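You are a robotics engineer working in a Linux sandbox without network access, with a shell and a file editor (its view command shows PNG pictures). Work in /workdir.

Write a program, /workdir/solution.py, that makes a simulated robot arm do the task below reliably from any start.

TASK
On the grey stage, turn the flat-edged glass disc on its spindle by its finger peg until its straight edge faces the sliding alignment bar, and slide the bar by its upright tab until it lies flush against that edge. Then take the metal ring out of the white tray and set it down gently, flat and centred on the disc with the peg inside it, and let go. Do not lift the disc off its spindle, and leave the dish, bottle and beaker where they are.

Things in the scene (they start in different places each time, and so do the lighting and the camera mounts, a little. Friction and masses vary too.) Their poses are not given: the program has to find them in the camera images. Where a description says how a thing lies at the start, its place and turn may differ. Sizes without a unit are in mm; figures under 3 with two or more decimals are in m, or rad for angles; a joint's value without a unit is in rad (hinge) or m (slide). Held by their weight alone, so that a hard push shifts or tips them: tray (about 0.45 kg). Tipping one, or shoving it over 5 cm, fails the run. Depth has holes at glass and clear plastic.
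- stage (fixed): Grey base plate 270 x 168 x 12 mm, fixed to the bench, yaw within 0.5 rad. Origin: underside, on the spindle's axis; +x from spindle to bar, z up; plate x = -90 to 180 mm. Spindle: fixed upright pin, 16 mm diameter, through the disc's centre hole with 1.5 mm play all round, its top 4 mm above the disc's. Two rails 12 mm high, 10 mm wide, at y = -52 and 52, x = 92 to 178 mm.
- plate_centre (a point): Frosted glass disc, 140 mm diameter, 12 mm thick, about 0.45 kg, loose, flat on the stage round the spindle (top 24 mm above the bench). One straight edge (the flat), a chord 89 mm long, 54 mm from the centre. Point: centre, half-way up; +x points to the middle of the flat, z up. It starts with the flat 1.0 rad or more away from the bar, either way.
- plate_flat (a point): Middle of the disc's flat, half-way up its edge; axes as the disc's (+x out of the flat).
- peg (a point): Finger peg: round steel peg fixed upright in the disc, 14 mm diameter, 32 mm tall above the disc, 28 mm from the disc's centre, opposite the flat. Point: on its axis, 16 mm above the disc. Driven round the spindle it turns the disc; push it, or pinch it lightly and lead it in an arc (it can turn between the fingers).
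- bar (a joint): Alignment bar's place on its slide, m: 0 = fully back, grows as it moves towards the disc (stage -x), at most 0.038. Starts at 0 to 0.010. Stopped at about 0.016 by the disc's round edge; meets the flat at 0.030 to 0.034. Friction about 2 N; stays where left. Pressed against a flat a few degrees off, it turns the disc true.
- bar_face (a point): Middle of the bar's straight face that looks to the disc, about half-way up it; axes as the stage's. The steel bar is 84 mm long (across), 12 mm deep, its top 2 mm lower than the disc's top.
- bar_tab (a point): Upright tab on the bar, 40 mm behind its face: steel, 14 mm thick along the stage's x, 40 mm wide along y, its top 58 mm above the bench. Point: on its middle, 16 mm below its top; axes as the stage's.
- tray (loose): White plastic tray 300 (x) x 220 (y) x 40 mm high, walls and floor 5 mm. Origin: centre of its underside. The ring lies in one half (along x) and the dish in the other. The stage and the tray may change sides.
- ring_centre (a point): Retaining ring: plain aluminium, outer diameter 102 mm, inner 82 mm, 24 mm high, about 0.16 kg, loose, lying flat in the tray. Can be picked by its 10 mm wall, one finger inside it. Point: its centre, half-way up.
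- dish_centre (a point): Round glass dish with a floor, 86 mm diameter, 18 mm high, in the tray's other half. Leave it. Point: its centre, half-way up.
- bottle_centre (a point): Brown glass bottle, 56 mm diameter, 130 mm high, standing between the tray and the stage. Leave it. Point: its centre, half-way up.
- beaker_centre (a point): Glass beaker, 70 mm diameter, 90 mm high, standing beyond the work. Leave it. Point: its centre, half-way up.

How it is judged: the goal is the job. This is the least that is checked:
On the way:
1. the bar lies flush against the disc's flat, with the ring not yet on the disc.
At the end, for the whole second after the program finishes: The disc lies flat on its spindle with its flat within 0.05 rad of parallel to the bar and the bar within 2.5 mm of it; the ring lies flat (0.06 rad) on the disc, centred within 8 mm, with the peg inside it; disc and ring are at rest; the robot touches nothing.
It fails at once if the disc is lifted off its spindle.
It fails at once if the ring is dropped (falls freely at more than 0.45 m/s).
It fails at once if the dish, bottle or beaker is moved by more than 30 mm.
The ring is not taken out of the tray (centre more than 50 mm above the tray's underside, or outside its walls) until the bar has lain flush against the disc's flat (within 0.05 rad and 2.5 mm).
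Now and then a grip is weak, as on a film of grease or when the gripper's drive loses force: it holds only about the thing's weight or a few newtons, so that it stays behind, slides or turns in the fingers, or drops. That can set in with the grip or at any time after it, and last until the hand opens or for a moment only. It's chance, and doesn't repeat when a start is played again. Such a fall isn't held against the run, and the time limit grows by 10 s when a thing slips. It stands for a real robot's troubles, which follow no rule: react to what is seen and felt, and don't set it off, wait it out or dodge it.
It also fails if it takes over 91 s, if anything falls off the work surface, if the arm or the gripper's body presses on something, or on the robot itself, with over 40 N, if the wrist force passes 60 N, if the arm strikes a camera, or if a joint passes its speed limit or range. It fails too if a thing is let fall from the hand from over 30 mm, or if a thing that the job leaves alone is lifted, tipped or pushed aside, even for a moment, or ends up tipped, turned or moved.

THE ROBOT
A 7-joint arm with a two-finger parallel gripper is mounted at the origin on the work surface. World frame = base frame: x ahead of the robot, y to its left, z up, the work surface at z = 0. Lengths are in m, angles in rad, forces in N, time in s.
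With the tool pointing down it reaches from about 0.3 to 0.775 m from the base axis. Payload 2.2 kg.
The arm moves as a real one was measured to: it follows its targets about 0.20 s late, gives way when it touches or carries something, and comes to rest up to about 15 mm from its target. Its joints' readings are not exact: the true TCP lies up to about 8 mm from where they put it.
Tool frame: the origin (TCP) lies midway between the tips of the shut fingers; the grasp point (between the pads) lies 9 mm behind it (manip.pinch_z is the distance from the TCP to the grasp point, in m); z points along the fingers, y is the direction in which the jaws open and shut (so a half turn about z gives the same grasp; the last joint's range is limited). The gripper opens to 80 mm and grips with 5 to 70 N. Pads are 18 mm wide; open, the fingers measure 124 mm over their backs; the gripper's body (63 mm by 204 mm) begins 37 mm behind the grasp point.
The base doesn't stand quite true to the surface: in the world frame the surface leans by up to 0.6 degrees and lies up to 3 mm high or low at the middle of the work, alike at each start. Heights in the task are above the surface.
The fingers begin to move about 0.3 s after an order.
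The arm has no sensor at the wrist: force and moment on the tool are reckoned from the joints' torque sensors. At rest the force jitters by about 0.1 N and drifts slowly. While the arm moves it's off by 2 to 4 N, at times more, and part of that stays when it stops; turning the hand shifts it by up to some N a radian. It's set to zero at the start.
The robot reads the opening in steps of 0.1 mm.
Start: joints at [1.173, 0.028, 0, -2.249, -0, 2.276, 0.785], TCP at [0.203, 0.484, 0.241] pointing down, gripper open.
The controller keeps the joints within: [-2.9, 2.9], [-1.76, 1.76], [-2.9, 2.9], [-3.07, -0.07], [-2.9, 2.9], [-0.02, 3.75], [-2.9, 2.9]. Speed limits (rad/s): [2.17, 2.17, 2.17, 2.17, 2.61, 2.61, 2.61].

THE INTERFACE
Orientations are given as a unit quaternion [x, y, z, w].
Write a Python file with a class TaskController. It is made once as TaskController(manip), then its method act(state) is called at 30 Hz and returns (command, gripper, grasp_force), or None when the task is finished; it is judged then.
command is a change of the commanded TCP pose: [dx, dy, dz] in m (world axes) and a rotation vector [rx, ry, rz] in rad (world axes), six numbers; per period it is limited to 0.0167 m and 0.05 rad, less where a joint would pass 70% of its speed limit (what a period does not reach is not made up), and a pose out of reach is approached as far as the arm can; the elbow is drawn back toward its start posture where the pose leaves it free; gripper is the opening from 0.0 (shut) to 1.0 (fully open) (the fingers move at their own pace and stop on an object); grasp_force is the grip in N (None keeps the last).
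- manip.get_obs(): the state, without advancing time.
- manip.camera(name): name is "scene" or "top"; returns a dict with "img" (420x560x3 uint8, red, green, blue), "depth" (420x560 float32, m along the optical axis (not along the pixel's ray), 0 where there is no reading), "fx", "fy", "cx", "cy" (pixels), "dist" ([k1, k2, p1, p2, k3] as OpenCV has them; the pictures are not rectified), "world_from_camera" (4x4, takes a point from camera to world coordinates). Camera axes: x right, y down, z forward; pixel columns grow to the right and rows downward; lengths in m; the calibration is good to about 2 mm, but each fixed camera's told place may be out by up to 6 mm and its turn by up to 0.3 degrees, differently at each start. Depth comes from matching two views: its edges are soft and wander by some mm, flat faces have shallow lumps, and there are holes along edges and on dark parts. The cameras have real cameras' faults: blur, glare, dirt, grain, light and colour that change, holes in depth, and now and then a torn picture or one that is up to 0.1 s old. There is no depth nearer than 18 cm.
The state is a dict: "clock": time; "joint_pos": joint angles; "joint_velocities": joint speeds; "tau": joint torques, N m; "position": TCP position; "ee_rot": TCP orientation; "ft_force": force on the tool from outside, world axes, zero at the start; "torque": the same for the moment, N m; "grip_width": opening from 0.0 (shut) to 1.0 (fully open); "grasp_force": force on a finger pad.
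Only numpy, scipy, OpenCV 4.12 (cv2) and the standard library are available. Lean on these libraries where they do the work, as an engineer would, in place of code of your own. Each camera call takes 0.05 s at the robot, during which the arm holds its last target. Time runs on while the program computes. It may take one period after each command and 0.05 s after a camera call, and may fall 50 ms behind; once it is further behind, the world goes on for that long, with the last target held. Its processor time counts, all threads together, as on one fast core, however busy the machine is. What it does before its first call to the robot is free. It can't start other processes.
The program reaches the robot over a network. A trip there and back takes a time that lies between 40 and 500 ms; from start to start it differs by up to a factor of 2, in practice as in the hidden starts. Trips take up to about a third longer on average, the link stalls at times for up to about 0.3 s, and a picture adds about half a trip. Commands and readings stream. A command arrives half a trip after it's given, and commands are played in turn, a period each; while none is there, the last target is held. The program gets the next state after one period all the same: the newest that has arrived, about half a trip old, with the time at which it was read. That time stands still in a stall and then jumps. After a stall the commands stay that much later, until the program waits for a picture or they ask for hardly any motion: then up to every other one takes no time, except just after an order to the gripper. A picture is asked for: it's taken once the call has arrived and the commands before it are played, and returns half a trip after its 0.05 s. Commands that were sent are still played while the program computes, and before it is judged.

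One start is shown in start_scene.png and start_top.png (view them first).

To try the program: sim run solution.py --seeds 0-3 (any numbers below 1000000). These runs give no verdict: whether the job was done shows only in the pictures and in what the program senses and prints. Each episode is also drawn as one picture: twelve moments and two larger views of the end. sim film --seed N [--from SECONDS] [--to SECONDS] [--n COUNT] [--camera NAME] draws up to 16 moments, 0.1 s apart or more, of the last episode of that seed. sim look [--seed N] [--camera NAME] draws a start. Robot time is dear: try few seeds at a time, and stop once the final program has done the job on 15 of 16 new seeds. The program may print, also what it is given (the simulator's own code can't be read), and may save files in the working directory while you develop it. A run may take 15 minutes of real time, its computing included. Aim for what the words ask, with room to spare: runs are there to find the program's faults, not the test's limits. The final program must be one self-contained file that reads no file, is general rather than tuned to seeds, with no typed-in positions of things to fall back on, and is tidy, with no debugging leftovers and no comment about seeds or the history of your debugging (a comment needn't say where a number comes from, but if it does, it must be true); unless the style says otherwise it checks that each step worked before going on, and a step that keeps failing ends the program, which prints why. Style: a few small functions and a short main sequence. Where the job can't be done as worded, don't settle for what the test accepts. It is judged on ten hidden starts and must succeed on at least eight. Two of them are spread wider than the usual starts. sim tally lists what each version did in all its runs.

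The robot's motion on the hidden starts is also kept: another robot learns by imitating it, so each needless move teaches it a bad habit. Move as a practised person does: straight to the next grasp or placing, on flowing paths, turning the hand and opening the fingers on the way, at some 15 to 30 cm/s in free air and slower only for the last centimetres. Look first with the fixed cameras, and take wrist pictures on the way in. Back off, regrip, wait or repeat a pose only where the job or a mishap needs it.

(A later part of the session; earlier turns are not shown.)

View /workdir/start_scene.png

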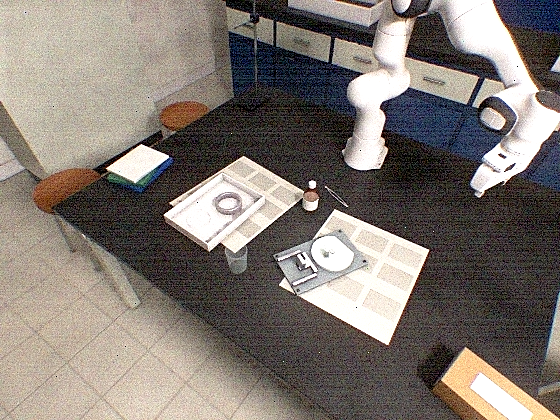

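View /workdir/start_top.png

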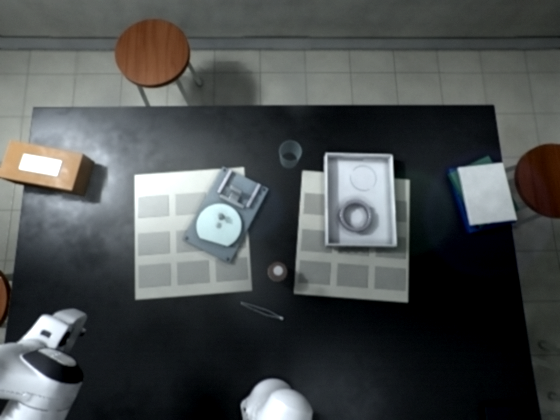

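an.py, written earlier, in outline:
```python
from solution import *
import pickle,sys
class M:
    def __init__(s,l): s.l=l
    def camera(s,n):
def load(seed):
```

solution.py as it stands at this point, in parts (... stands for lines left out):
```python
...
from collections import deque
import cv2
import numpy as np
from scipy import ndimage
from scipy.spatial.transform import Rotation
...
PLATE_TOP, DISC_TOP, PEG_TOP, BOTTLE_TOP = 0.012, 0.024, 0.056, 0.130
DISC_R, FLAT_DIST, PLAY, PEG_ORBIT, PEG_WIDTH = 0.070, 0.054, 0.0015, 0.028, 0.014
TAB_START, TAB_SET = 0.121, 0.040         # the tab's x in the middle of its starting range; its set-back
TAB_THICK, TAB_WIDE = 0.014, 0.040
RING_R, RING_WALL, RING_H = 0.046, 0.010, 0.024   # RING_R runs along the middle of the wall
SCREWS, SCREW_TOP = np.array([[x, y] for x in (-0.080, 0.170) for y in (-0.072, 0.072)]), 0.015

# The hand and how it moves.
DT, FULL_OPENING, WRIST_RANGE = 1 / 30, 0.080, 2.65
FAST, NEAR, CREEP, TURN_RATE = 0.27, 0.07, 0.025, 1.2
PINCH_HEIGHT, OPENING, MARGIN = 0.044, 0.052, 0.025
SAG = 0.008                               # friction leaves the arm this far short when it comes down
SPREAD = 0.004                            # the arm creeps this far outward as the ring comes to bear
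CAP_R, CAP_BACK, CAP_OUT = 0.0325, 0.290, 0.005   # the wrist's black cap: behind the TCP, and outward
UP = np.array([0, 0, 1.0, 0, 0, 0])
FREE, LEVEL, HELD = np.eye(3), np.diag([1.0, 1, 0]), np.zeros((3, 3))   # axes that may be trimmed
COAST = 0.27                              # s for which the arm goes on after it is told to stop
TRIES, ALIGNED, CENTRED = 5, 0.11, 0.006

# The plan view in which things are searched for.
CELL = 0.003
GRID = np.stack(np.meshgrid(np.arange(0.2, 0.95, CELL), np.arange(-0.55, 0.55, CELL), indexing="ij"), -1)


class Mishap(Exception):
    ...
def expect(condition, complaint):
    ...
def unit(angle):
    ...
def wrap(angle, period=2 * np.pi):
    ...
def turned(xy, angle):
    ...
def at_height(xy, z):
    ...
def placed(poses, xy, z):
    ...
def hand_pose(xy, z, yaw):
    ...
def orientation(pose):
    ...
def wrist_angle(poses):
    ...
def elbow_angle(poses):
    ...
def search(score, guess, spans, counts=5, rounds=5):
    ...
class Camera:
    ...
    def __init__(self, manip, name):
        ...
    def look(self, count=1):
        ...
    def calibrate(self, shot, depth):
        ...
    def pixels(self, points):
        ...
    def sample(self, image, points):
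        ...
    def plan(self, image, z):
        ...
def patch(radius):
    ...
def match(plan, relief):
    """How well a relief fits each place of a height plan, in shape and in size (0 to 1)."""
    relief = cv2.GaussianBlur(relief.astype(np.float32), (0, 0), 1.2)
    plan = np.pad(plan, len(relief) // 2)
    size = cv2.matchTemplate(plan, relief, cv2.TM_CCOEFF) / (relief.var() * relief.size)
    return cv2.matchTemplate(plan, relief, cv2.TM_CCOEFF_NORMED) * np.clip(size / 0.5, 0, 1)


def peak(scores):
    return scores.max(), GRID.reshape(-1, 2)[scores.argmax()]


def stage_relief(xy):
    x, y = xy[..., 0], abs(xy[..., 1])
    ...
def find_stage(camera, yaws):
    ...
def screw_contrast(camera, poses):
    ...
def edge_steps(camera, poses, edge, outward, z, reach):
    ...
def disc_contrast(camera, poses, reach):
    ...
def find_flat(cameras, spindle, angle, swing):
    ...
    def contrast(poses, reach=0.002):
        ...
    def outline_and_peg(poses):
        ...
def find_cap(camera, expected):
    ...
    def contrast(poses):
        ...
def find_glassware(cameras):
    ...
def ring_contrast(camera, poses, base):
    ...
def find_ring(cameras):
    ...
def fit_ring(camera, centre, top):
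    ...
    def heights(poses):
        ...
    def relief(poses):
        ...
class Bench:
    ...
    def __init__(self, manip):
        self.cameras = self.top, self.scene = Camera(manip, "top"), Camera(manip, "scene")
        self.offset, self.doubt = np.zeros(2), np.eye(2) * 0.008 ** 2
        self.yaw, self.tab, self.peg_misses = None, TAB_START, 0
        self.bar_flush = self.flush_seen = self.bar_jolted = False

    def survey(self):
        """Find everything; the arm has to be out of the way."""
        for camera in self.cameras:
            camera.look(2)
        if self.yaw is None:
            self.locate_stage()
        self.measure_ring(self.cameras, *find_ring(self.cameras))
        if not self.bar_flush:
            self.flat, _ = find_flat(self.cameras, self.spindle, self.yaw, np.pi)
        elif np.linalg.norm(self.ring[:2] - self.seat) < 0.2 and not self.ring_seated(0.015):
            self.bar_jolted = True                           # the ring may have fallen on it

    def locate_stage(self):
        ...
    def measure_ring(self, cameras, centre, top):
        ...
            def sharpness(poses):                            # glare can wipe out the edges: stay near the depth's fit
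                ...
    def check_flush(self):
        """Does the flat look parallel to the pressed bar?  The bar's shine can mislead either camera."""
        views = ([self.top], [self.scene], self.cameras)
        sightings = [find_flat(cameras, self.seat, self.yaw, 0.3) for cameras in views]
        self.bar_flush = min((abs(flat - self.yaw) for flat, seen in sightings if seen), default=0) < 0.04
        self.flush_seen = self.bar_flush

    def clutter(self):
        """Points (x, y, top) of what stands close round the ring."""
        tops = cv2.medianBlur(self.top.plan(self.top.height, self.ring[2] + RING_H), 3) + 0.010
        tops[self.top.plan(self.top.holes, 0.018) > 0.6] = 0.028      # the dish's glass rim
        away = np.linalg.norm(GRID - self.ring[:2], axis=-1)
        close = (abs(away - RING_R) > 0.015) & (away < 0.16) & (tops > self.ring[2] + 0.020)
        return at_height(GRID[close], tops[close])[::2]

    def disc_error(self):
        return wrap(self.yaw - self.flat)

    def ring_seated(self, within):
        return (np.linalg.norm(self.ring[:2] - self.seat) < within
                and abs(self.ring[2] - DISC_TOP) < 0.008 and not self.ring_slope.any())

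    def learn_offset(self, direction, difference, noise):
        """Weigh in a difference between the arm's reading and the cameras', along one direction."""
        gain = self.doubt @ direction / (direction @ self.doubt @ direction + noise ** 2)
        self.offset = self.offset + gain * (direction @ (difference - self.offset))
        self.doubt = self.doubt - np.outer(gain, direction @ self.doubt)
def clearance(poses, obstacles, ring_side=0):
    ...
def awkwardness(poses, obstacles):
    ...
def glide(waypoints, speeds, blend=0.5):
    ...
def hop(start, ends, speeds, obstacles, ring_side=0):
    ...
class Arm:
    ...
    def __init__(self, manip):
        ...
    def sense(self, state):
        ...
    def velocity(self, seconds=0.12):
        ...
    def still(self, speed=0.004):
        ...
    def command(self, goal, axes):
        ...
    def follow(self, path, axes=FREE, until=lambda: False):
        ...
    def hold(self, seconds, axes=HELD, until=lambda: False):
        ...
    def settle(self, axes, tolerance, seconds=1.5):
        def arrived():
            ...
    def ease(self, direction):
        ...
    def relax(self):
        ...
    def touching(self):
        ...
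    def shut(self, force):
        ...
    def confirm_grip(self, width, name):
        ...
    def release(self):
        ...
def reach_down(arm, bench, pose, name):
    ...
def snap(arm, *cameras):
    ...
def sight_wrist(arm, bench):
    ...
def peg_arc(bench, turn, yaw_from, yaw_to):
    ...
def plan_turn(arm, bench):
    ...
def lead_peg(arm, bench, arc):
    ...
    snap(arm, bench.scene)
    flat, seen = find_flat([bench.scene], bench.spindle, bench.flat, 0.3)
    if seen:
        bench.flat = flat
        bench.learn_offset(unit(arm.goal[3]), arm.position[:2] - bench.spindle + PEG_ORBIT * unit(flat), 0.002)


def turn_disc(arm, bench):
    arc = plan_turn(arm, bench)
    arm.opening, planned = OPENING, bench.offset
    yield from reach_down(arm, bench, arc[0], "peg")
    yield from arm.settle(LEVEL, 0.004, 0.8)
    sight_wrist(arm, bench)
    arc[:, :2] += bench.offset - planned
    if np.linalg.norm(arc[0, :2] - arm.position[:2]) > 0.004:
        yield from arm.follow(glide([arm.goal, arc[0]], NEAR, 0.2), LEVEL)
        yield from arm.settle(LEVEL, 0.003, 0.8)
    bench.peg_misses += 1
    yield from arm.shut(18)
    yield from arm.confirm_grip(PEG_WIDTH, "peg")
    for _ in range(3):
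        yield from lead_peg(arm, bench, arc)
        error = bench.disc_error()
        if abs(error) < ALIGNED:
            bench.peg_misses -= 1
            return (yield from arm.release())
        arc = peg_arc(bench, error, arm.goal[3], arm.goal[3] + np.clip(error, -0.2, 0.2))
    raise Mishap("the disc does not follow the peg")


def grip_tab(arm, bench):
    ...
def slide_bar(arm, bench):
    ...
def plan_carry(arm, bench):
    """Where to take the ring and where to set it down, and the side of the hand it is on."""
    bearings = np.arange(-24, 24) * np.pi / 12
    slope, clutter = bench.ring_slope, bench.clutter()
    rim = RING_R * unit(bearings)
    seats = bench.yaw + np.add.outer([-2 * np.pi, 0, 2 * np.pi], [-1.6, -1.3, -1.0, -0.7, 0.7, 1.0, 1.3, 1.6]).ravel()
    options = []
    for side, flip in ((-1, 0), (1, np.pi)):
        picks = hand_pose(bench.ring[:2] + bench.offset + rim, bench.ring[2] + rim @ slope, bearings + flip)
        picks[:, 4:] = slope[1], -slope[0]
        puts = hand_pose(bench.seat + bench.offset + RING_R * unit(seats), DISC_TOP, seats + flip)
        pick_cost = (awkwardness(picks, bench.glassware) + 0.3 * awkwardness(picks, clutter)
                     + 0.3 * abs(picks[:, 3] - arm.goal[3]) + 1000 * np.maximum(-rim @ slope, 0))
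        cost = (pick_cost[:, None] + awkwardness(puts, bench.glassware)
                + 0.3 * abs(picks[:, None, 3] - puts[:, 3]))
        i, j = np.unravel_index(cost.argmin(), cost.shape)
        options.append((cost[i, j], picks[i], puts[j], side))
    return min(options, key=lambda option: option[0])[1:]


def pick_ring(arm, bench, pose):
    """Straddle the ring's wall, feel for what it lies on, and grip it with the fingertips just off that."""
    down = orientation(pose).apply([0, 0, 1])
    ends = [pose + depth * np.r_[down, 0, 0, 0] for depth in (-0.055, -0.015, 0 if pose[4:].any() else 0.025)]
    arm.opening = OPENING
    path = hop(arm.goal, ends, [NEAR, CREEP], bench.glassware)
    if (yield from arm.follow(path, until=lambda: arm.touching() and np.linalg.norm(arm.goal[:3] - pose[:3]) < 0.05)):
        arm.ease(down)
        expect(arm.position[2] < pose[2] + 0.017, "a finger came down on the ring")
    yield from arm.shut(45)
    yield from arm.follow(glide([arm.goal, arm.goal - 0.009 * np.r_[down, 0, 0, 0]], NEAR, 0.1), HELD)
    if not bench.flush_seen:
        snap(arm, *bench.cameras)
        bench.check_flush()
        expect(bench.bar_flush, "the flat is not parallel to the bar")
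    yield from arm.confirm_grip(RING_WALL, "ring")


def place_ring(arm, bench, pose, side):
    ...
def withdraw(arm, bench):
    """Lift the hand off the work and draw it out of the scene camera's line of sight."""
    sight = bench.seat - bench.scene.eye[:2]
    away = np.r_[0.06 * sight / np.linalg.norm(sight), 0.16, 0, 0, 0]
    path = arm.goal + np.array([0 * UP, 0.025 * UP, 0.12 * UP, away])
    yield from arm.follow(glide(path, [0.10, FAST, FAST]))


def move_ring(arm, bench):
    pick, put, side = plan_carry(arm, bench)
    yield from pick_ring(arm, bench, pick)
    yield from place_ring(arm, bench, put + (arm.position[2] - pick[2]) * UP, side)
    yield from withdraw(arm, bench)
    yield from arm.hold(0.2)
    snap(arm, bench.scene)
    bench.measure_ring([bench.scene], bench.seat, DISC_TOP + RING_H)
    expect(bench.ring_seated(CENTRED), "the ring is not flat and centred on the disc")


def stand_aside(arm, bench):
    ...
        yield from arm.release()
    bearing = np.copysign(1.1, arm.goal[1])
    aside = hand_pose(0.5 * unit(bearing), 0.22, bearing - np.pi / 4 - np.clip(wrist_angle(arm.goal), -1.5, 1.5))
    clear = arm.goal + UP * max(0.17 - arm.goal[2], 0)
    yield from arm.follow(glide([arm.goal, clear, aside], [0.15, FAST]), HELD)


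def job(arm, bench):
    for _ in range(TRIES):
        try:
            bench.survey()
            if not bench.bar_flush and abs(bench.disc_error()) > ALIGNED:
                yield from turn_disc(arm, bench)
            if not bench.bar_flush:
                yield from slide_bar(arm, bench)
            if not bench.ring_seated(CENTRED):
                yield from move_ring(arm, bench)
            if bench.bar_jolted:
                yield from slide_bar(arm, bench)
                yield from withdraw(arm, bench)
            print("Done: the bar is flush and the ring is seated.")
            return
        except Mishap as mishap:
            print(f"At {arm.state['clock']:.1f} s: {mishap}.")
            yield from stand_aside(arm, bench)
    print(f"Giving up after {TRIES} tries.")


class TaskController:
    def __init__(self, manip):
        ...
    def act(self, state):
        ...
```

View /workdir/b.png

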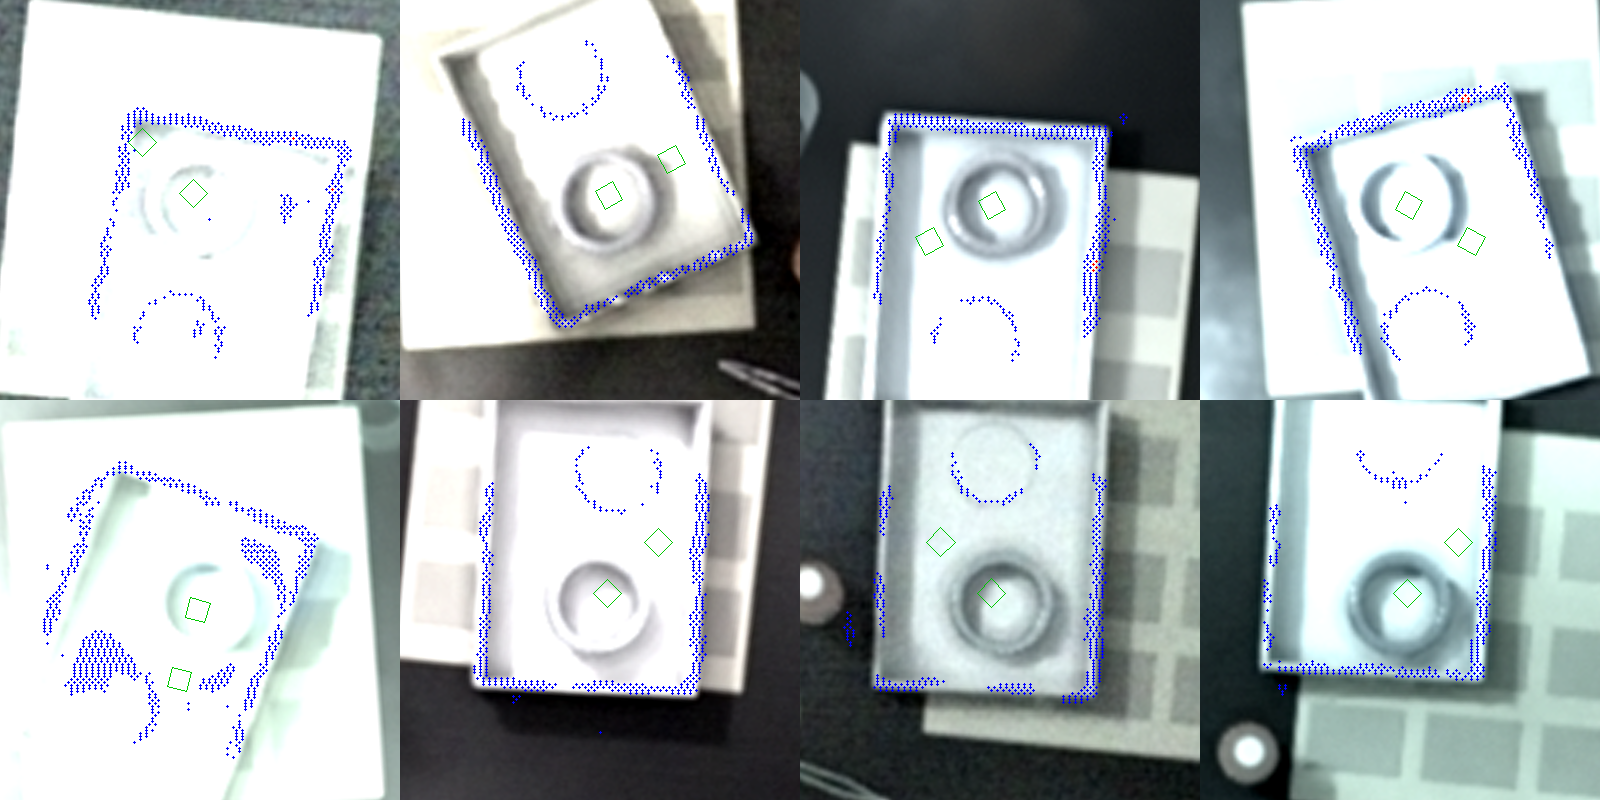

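```bash
cd /workdir && python3 - <<'E'
s=open('solution.py').read()
def rep(a,b):
    global s
    assert s.count(a)==1,a
    s=s.replace(a,b)
a=s.index('    def clutter(self):'); b=s.index('    def disc_error')
s=s[:a]+'''    def clutter(self):
        """Points (x, y, top) round the ring, where the arm reads them: solid things, and glass like the dish."""
        away = np.linalg.norm(GRID - self.ring[:2], axis=-1)
        close = (abs(away - RING_R) > 0.015) & (away < 0.16)
        tops = self.top.plan(self.top.height, self.ring[2] + RING_H) + 0.010
        solid = without_specks(close & (tops > self.ring[2] + 0.020))
        glass = without_specks(close & (away > RING_R) & (self.top.plan(self.top.holes, 0.018) > 0.6))
        return at_height(GRID[solid] + self.offset, tops[solid])[::2], at_height(GRID[glass] + self.offset, 0.028)[::2]

'''+s[b:]
rep('''def peak(scores):''','''def without_specks(mask):
    labels, _ = ndimage.label(mask, np.ones((3, 3)))
    return mask & (np.bincount(labels.ravel())[labels] > 5)


def peak(scores):''')
rep('''    slope, clutter = bench.ring_slope, bench.clutter()
''','''    slope, clutter = bench.ring_slope, bench.clutter()
''')
rep('''        pick_cost = (awkwardness(picks, bench.glassware) + 0.3 * awkwardness(picks, clutter)
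''','''        pick_cost = (awkwardness(picks, bench.glassware) + 0.4 * sum(awkwardness(picks, kind) for kind in clutter)
''')
open('solution.py','w').write(s)
E
sed -n 1,30p t6.py; cat cap.py | head -30
```

```text
from an import *
import solution
msgs=[]; solution.expect=lambda c,m: c or msgs.append(m)
class M2:
    def __init__(s,d): s.d=d; s.i=0
    def camera(s,n): s.i+=1; return s.d[n][s.i%2]
ims=[]
for i in [k for k in range(41) if k!=8]:
    d=pickle.load(open(f'data/s{i}.pkl','rb')); b=Bench(M2(d)); msgs.clear(); b.survey(); a=Arm(type('m',(),{'get_obs':lambda s:d['st']})())
    arc=plan_turn(a,b); ds=[find_flat([c],b.spindle,0,np.pi) for c in b.cameras]
    sc=[search(lambda p:screw_contrast(c,p),np.r_[b.spindle,b.yaw],[.005,.005,.03]) for c in b.cameras]
    dc=[search(lambda p:sum(disc_contrast(c,p,.003)),np.r_[b.spindle,b.flat],[.003,.003,.05])[0] for c in b.cameras]
    print(i,b.spindle*1e3,'yaw %.2f d %.3f'%(b.yaw,sc[0][0][2]-sc[1][0][2]),'err %.2f'%b.disc_error(),*['%.3f %d'%(wrap(x[0]-b.flat),x[1]) for x in ds],*[(x[:2]-b.spindle)*1e3 for x in dc],'%.2f %.2f'%(sc[0][1],sc[1][1]),'ring',b.ring*1e3,b.ring_slope.any()*1,'gl',len(b.glassware),'clr %.0f'%(clearance(arc,b.glassware).min()*1e3),msgs)
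    r=[]
    for c in b.cameras:
        xy=b.spindle+turned(-np.stack(np.meshgrid(np.arange(-150,150)*.001,np.arange(-100,100)*.001,indexing='ij'),-1)+[.045,0],b.yaw)
        o=cv2.remap(d[c.name][0]['img'],c.pixels(at_height(xy,.024)).astype(np.float32),None,cv2.INTER_CUBIC); cv2.putText(o,str(i),(5,20),0,.7,(255,0,0),2); r.append(o)
    ims.append(np.hstack(r))
ims=ims[4:]; ims+=[ims[0]*0]*(-len(ims)%6)
cv2.imwrite('a.png',np.vstack([np.hstack(ims[k:k+6]) for k in range(0,len(ims),6)])[...,::-1])
import pickle
class TaskController:
    def __init__(s, manip): s.m=manip
    def act(s, st):
        d={'st':st,**{n:[s.m.camera(n) for i in range(2)] for n in('top','scene')}}
        h=int(abs(d['top'][0]['world_from_camera'][0,3])*1e7)
        pickle.dump(d,open(f'data/r{h}.pkl','wb')); print('log',h)
```

```bash
cd /workdir && cat > t12.py <<'E'
from an import *
import time
class M2:
    def __init__(s,d): s.d=d; s.i=0
    def camera(s,n): s.i+=1; return s.d[n][s.i%2]
rows=[]
for i in [k for k in range(41) if k!=8]:
    d=pickle.load(open(f'data/s{i}.pkl','rb')); b=Bench(M2(d)); b.survey(); a=Arm(type('m',(),{'get_obs':lambda s:d['st']})())
    a.goal=hand_pose(b.spindle,.044,b.yaw); t=time.process_time(); pose,put,side=plan_carry(a,b); t=time.process_time()-t; cl=b.clutter()
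    print(i,'clear',np.array([clearance(pose,k) for k in (*cl,b.glassware)]+[clearance(put,b.glassware)])*1e3,'turn %.2f %.2f'%(pose[3]-b.yaw,put[3]-pose[3]),'t %.3f'%t)
    xy=b.ring[:2]-np.stack(np.meshgrid(np.arange(-120,120)*.0012,np.arange(-120,120)*.0012,indexing='ij'),-1)
    o=cv2.remap(d['top'][0]['img'],b.top.pixels(at_height(xy,.035)).astype(np.float32),None,cv2.INTER_CUBIC)
    px=lambda p:tuple(np.round(120+(b.ring[:2]-p)[::-1]/.0012).astype(int))
    for k,c in zip(cl,((255,0,0),(0,0,255))):
        for p in k: cv2.circle(o,px(p[:2]),1,c,-1)
    for s in(-1,1):
        q=[px(pose[:2]+turned(np.array([s*a,c]),pose[3])) for a,c in((.026,-.01),(.046,-.01),(.046,.01),(.026,.01))]
        cv2.polylines(o,[np.array(q)],True,(0,170,0),2)
    cv2.putText(o,str(i),(5,20),0,.7,(255,0,255),2); rows.append(o)
cv2.imwrite('b.png',np.vstack([np.hstack(rows[k:k+8]) for k in range(0,len(rows),8)])[...,::-1])
E
rm b.png; python3 t12.py
```

View /workdir/b.png

```text
0 clear [ 16.6  59.5  80.5 129.5] turn -1.35 0.05 t 0.044
1 clear [ 15.8  22.1 105.3  85.4] turn -0.97 -0.57 t 0.031
2 clear [ 18.5  22.9 128.6 126.6] turn 0.93 0.61 t 0.032
3 clear [ 12.4  22.9 205.8 118.6] turn 0.70 -0.00 t 0.030
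4 clear [ 17.7  24.7  94.7 159.1] turn 1.21 0.33 t 0.031
5 clear [ 21.   22.5 151.2 190.8] turn 0.22 0.48 t 0.030
6 clear [ 16.2  19.4 124.1 130.9] turn 0.38 1.16 t 0.032
7 clear [ 18.2  22.4 122.9  63.5] turn -0.25 -0.45 t 0.029
9 clear [15.1 23.9 86.6 60.4] turn -1.06 -0.48 t 0.031
10 clear [ 22.5  23.  114.5 184.8] turn -1.74 0.14 t 0.030
11 clear [ 12.7  24.1 148.3 168.8] turn 0.73 -0.03 t 0.033
12 clear [ 17.8  22.1 204.3  96.3] turn 0.85 -0.15 t 0.032
13 clear [ 15.6  21.7 105.3  70.6] turn -0.28 -0.42 t 0.031
14 clear [ 18.9  23.2 109.4 235.7] turn 0.95 0.05 t 0.029
15 clear [ 16.2  86.3  53.3 145. ] turn -1.12 0.12 t 0.031
16 clear [ 12.8  23.  206.  101.4] turn 0.94 0.06 t 0.031
17 clear [ 23.3  17.1 124.9  69.5] turn 0.65 0.05 t 0.028
18 clear [ 16.9  26.6 113.7 176.7] turn -1.41 -0.13 t 0.029
19 clear [ 15.3  43.4 134.5  65.4] turn 1.48 0.06 t 0.029
20 clear [ 19.   22.3 186.  144.3] turn 0.24 0.46 t 0.028
21 clear [ 15.7  23.7 114.2 189.9] turn -1.16 -0.14 t 0.030
22 clear [16.7 72.3 93.9 82.9] turn -1.20 -0.10 t 0.029
23 clear [ 19.1  24.3 105.  190.9] turn 0.91 0.63 t 0.030
24 clear [ 17.1  22.5 154.5 156.1] turn 0.25 0.45 t 0.030
25 clear [ 16.1  22.9 244.3  88.9] turn 0.13 0.57 t 0.030
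26 clear [ 16.3  23.6 121.3  69.8] turn 0.05 0.65 t 0.030
27 clear [ 21.   22.9 153.9 122.7] turn 0.44 0.26 t 0.030
28 clear [ 15.3  22.7 160.5  76.3] turn 0.73 -0.03 t 0.030
29 clear [ 14.   44.6 106.6  69.8] turn -1.07 -0.47 t 0.031
30 clear [ 18.3  22.2  72.8 243.4] turn -1.67 0.07 t 0.032
31 clear [ 19.7  54.4 149.4 183.5] turn 1.07 -0.07 t 0.030
32 clear [ 19.1  22.6 107.1 203.8] turn 0.44 0.26 t 0.028
33 clear [ 18.3  23.2  89.2 142.9] turn 0.25 0.45 t 0.027
34 clear [ 20.3  24.2 179.9  76.7] turn -0.41 -0.29 t 0.027
35 clear [ 15.   58.3 103.7  81. ] turn -1.75 -0.09 t 0.028
36 clear [ 17.3  23.6 128.3 149.7] turn -0.43 -0.27 t 0.028
37 clear [ 12.3  21.9 223.8 168.1] turn 0.58 0.12 t 0.028
38 clear [ 13.9  23.3 138.3 134.6] turn -0.40 -0.30 t 0.028
39 clear [ 19.   32.3  90.8 125.7] turn -0.85 -0.69 t 0.029
40 clear [ 13.8  46.5 166.3  98. ] turn -0.61 -0.09 t 0.033
```

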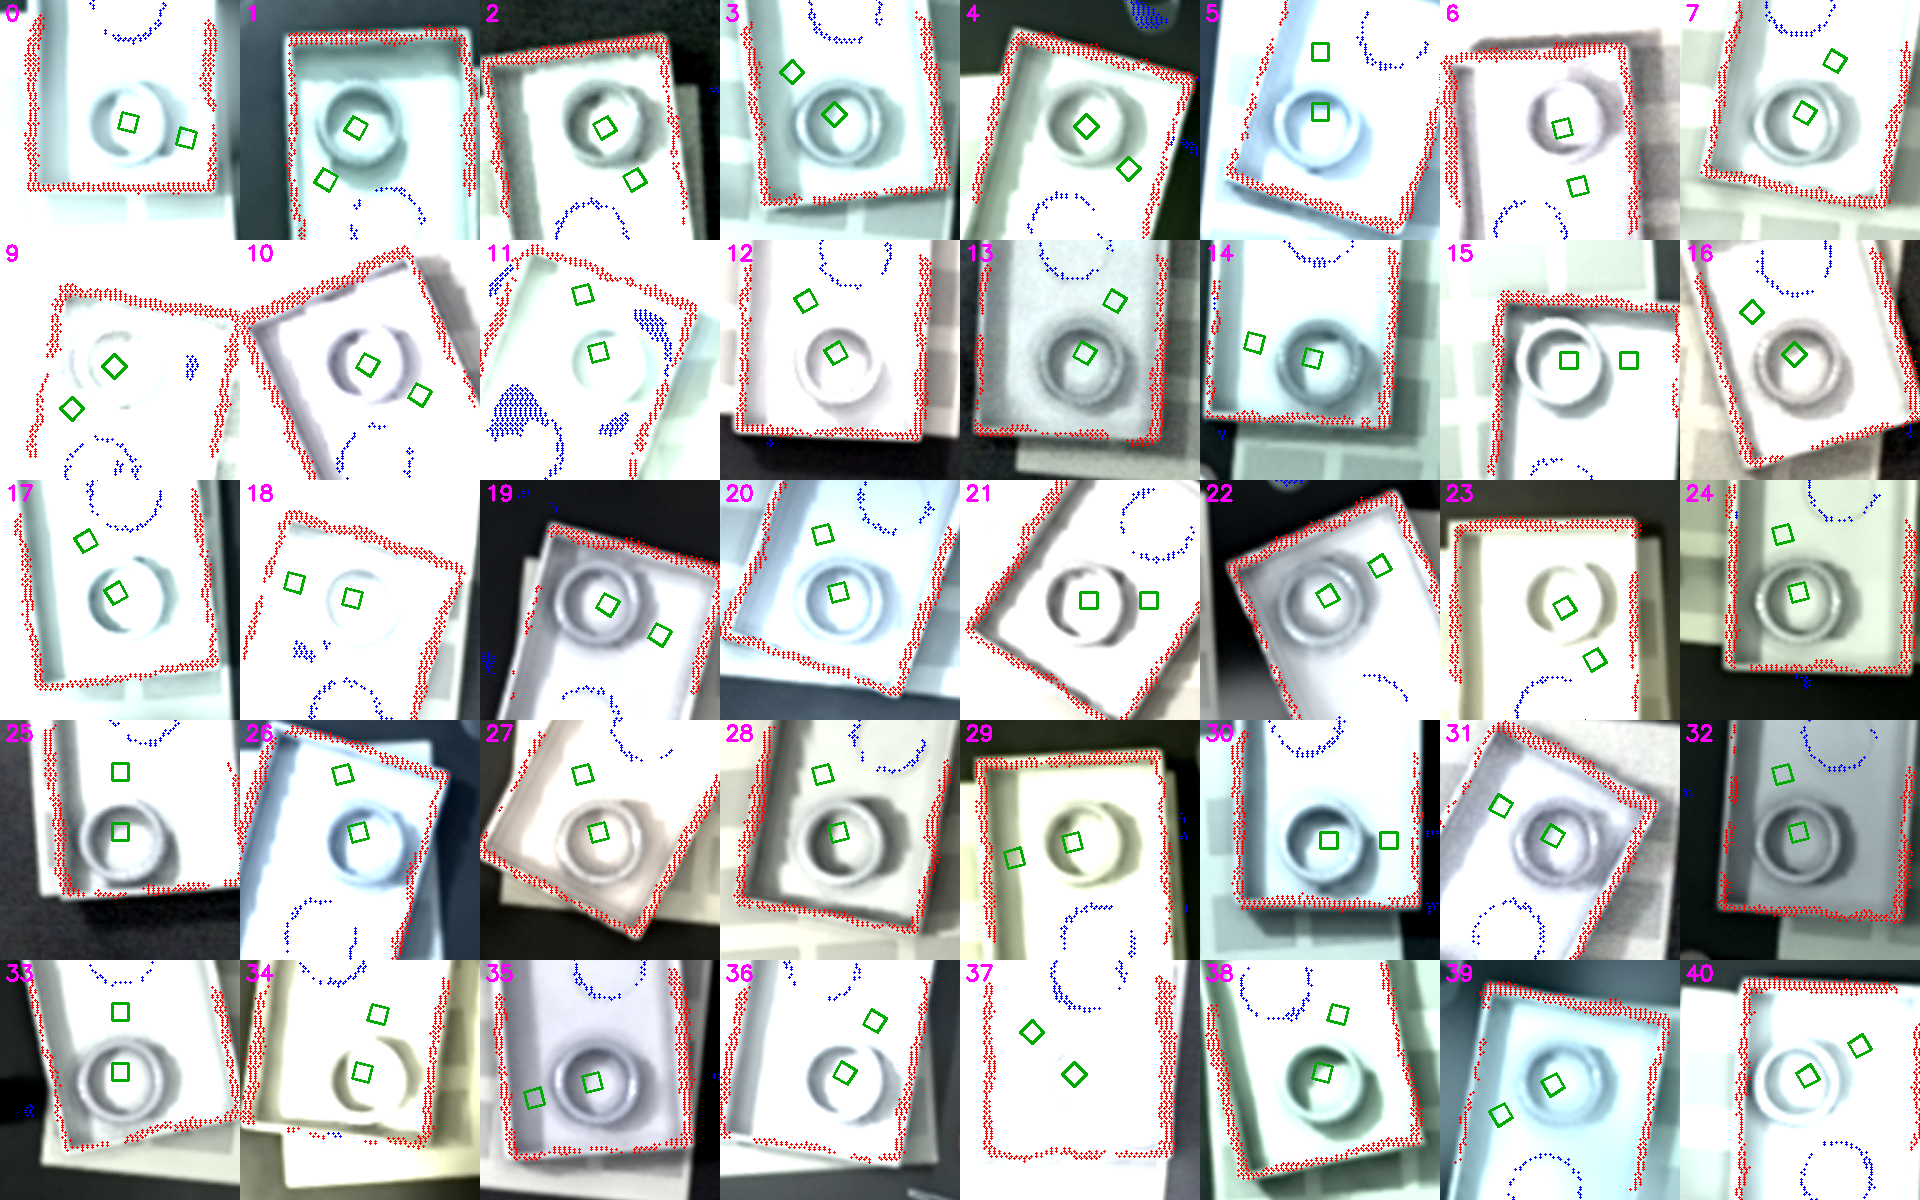

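```bash
cd /workdir && cat > t13.py <<'E'
from an import *
for seed in sys.argv[1:]:
    log,pics,B,b=load(seed)
    W=[p for p in pics[4:] if p[1]=='top' and .03<p[2]['position'][2]<.055 and p[2]['grip_width']>.5]
    if not W: continue
    see(b.top,W[:1]); st=W[0][2]
    e=st['position']-Rotation.from_quat(st['ee_rot']).apply([0,0,CAP_BACK]); e[:2]+=CAP_OUT*e[:2]/np.hypot(*e[:2]); seen,sc=find_cap(b.top,e); w=e[:2]-seen
    for c in b.cameras: see(c,pics[-4:])
    b.bar_flush=True; b.measure_ring(b.cameras,*find_ring(b.cameras))
    L=[l for l in log if l['tag']=='move_ring/place_ring/release/hold'][-1]
    j=Rotation.from_quat(L['ee_rot']).apply([0,1,0])[:2]; j*=np.sign(j@(L['position'][:2]-b.seat-B['offset']))
    true=L['position'][:2]-RING_R*j-b.ring[:2]; a=np.arctan2(*b.seat[::-1]); ja=np.arctan2(*j[::-1])
    print(seed,'y %4d'%(b.seat[1]*1e3),'wrist-true (rad,tan)',turned(w-true,-a)*1e3,'final-true',turned(B['offset']-true,-a)*1e3,'in jaw frame',turned(B['offset']-true,-ja)*1e3,'hand at %.1f'%wrap(ja-a),'q7 %.1f'%L['joint_pos'][6],'q7w %.1f'%st['joint_pos'][6],'w %.1f'%(L['grip_width']*80))
E
python3 t13.py 5 8 9 11 12 13 14 17 27 100 101 102
```

```text
5 y  276 wrist-true (rad,tan) [1.2 4.2] final-true [0.7 3.2] in jaw frame [1.4 3. ] hand at 0.2 q7 -1.0 q7w -1.4 w 12.9
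8 y -135 wrist-true (rad,tan) [0.5 0.7] final-true [ 0.9 -0. ] in jaw frame [0.9 0.1] hand at -0.1 q7 -0.7 q7w -1.8 w 12.2
9 y  144 wrist-true (rad,tan) [-0.6  1.4] final-true [-1.8  0.5] in jaw frame [0.5 1.8] hand at 1.6 q7 1.0 q7w -0.8 w 13.7
11 y -248 wrist-true (rad,tan) [-0.1  0.8] final-true [0.  1.2] in jaw frame [-0.7  1. ] hand at -0.6 q7 -0.3 q7w -0.2 w 12.8
12 y   84 wrist-true (rad,tan) [2.5 1.8] final-true [ 1.  -0.6] in jaw frame [ 0.8 -0.8] hand at 0.2 q7 -1.0 q7w -0.3 w 14.3
13 y  293 wrist-true (rad,tan) [2.2 2.7] final-true [-0.2  1.7] in jaw frame [0.9 1.5] hand at 0.7 q7 -1.4 q7w 0.2 w 14.7
14 y  278 wrist-true (rad,tan) [2.  3.6] final-true [2.4 2.5] in jaw frame [-1.4  3.2] hand at -1.2 q7 0.3 q7w 0.3 w 15.1
17 y -218 wrist-true (rad,tan) [-5.3  1.4] final-true [-3.9 -0.8] in jaw frame [-0.9  3.9] hand at 1.5 q7 -2.3 q7w -1.0 w 13.5
27 y  125 wrist-true (rad,tan) [-2.4  1.4] final-true [-1.5  1.4] in jaw frame [0.7 2. ] hand at 1.2 q7 -1.8 q7w -0.4 w 12.5
100 y -275 wrist-true (rad,tan) [3.1 4.6] final-true [1.6 4.8] in jaw frame [-1.7  4.7] hand at -0.7 q7 -0.2 q7w 0.1 w 10.5
101 y  235 wrist-true (rad,tan) [1.7 1.5] final-true [0.2 1.9] in jaw frame [1.8 0.4] hand at 1.3 q7 1.2 q7w 1.1 w 13.2
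102 y -127 wrist-true (rad,tan) [2.5 1.1] final-true [ 1.8 -1.2] in jaw frame [1.3 1.7] hand at -1.5 q7 -2.6 q7w -0.6 w 11.6
```

```bash
cd /workdir && python3 t13.py 5 8 9 11 12 13 14 17 27 100 101 102 | python3 -c "
import sys,re,numpy as np
A=[];y=[];yw=[]
for l in sys.stdin:
    v=[[float(x) for x in m.split()] for m in re.findall(r'\[([^\]]*)\]',l)]; h=float(re.search(r'hand at (\S+)',l)[1]); c,s=np.cos(h),np.sin(h)
    A+=[[1,0,c,-s],[0,1,s,c]]; y+=v[1]; yw+=v[0]
A=np.array(A)
for t in(y,yw):
    x=np.linalg.lstsq(A,t,rcond=None)[0]; r=A@x-t; print(x.round(1),'+-',(np.sqrt(np.diag(np.linalg.inv(A.T@A)))*r.std()*1.1).round(1),r.std().round(1),np.sqrt(np.mean(np.square(t))).round(1))
"
```

```text
[0.3 0.3 0.1 1.7] +- [0.5 0.5 0.5 0.5] 1.3 1.9
[0.8 1.2 0.2 1.6] +- [0.6 0.6 0.6 0.6] 1.6 2.4
```

```bash
cd /workdir && python3 - <<'E'
s=open('solution.py').read()
def rep(a,b):
    global s
    assert s.count(a)==1,a
    s=s.replace(a,b)
rep('''SPREAD = 0.004 ''','''GRIP_SKEW = 0.035                         # the held ring lies this far round from the jaws' axis
SPREAD = 0.004 ''')
rep("RING_R * unit(seats), DISC_TOP","RING_R * unit(seats - GRIP_SKEW), DISC_TOP")
rep('''TRIES, ALIGNED, CENTRED = 5, 0.11, 0.006
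''','''
# What counts as done.
ALIGNED = 0.11                            # the bar turns the disc true from this far off
CENTRED = 0.006                           # the ring's distance from the disc's centre
TRIES = 5
''')
rep('''        self.yaw, self.tab, self.peg_misses = None, TAB_START, 0
''','''        self.yaw, self.tab_x, self.peg_misses = None, TAB_START, 0
''')
s=s.replace('bench.tab ','bench.tab_x ')
rep('''    def ring_seated(self, within):
        return (np.linalg.norm(self.ring[:2] - self.seat) < within
                and abs(self.ring[2] - DISC_TOP) < 0.008 and not self.ring_slope.any())
''','''    def ring_error(self):
        return np.linalg.norm(self.ring[:2] - self.seat)

    def ring_seated(self, within):
        return self.ring_error() < within and abs(self.ring[2] - DISC_TOP) < 0.008 and not self.ring_slope.any()
''')
rep("elif np.linalg.norm(self.ring[:2] - self.seat) < 0.2 and","elif self.ring_error() < 0.2 and")
rep('''print("Done: the bar is flush and the ring is seated.")''','''print(f"Done: the bar is flush, and the ring lies {1000 * bench.ring_error():.1f} mm from the centre.")''')
rep('''def turn_disc(arm, bench):
''','''def turn_disc(arm, bench):
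    """Pinch the peg and lead it round until the flat faces the bar."""
''')
rep('''    bench.peg_misses += 1
''','''    bench.peg_misses += 1                    # until the turn has worked
''')
rep('''def move_ring(arm, bench):
''','''def move_ring(arm, bench):
    """Take the ring to the disc, and see that it lies there as it should."""
''')
rep('''def job(arm, bench):
''','''def job(arm, bench):
    """Do what is still to be done; after a mishap, stand aside and look afresh."""
''')
rep('''    if not bench.flush_seen:
''','''    if not bench.flush_seen:                 # the cameras can see the stage while the fingers shut
''')
open('solution.py','w').write(s)
E
awk 'length>120{print FILENAME": "FNR}' solution.py; python3 -m pyflakes solution.py 2>&1|head -3; python3 - <<'E'
import ast,re
s=open('/workdir/solution.py').read(); t=ast.parse(s)
names={n.id for n in ast.walk(t) if isinstance(n,ast.Name) and isinstance(n.ctx,ast.Store)}|{n.name for n in ast.walk(t) if isinstance(n,ast.FunctionDef)}|{n.attr for n in ast.walk(t) if isinstance(n,ast.Attribute) and isinstance(n.ctx,ast.Store)}
print([n for n in names if len(re.findall(r'\b'+n+r'\b',s))<2])
E
sim run solution.py --seeds 200-203
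```

```text
['act']
seed 200: ran (29.89 s, 0.33 s of it while the program computed)
  peaks (forces smoothed over 0.04 s; joint_speed as a share of its limit): {'wrist_N': 11.19, 'joint_speed': 0.44}
  printed:
    Done: the bar is flush, and the ring lies 3.8 mm from the centre.
seed 201: ran (29.48 s, 0.33 s of it while the program computed)
  peaks (forces smoothed over 0.04 s; joint_speed as a share of its limit): {'wrist_N': 10.71, 'joint_speed': 0.56}
  printed:
    Done: the bar is flush, and the ring lies 3.1 mm from the centre.
seed 202: ran (31.97 s, 0.25 s of it while the program computed)
  peaks (forces smoothed over 0.04 s; joint_speed as a share of its limit): {'wrist_N': 9.25, 'joint_speed': 0.58}
  printed:
    Done: the bar is flush, and the ring lies 3.7 mm from the centre.
seed 203: ran (32.77 s, 0.31 s of it while the program computed)
  peaks (forces smoothed over 0.04 s; joint_speed as a share of its limit): {'wrist_N': 13.77, 'joint_speed': 0.44}
  printed:
    Done: the bar is flush, and the ring lies 0.9 mm from the centre.
seed 200 drawn, picture: /workdir/pics/film_82_200.png
seed 201 drawn, picture: /workdir/pics/film_82_201.png
seed 202 drawn, picture: /workdir/pics/film_82_202.png
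seed 203 drawn, picture: /workdir/pics/film_82_203.png
4 run
```

View /workdir/pics/film_82_200.png

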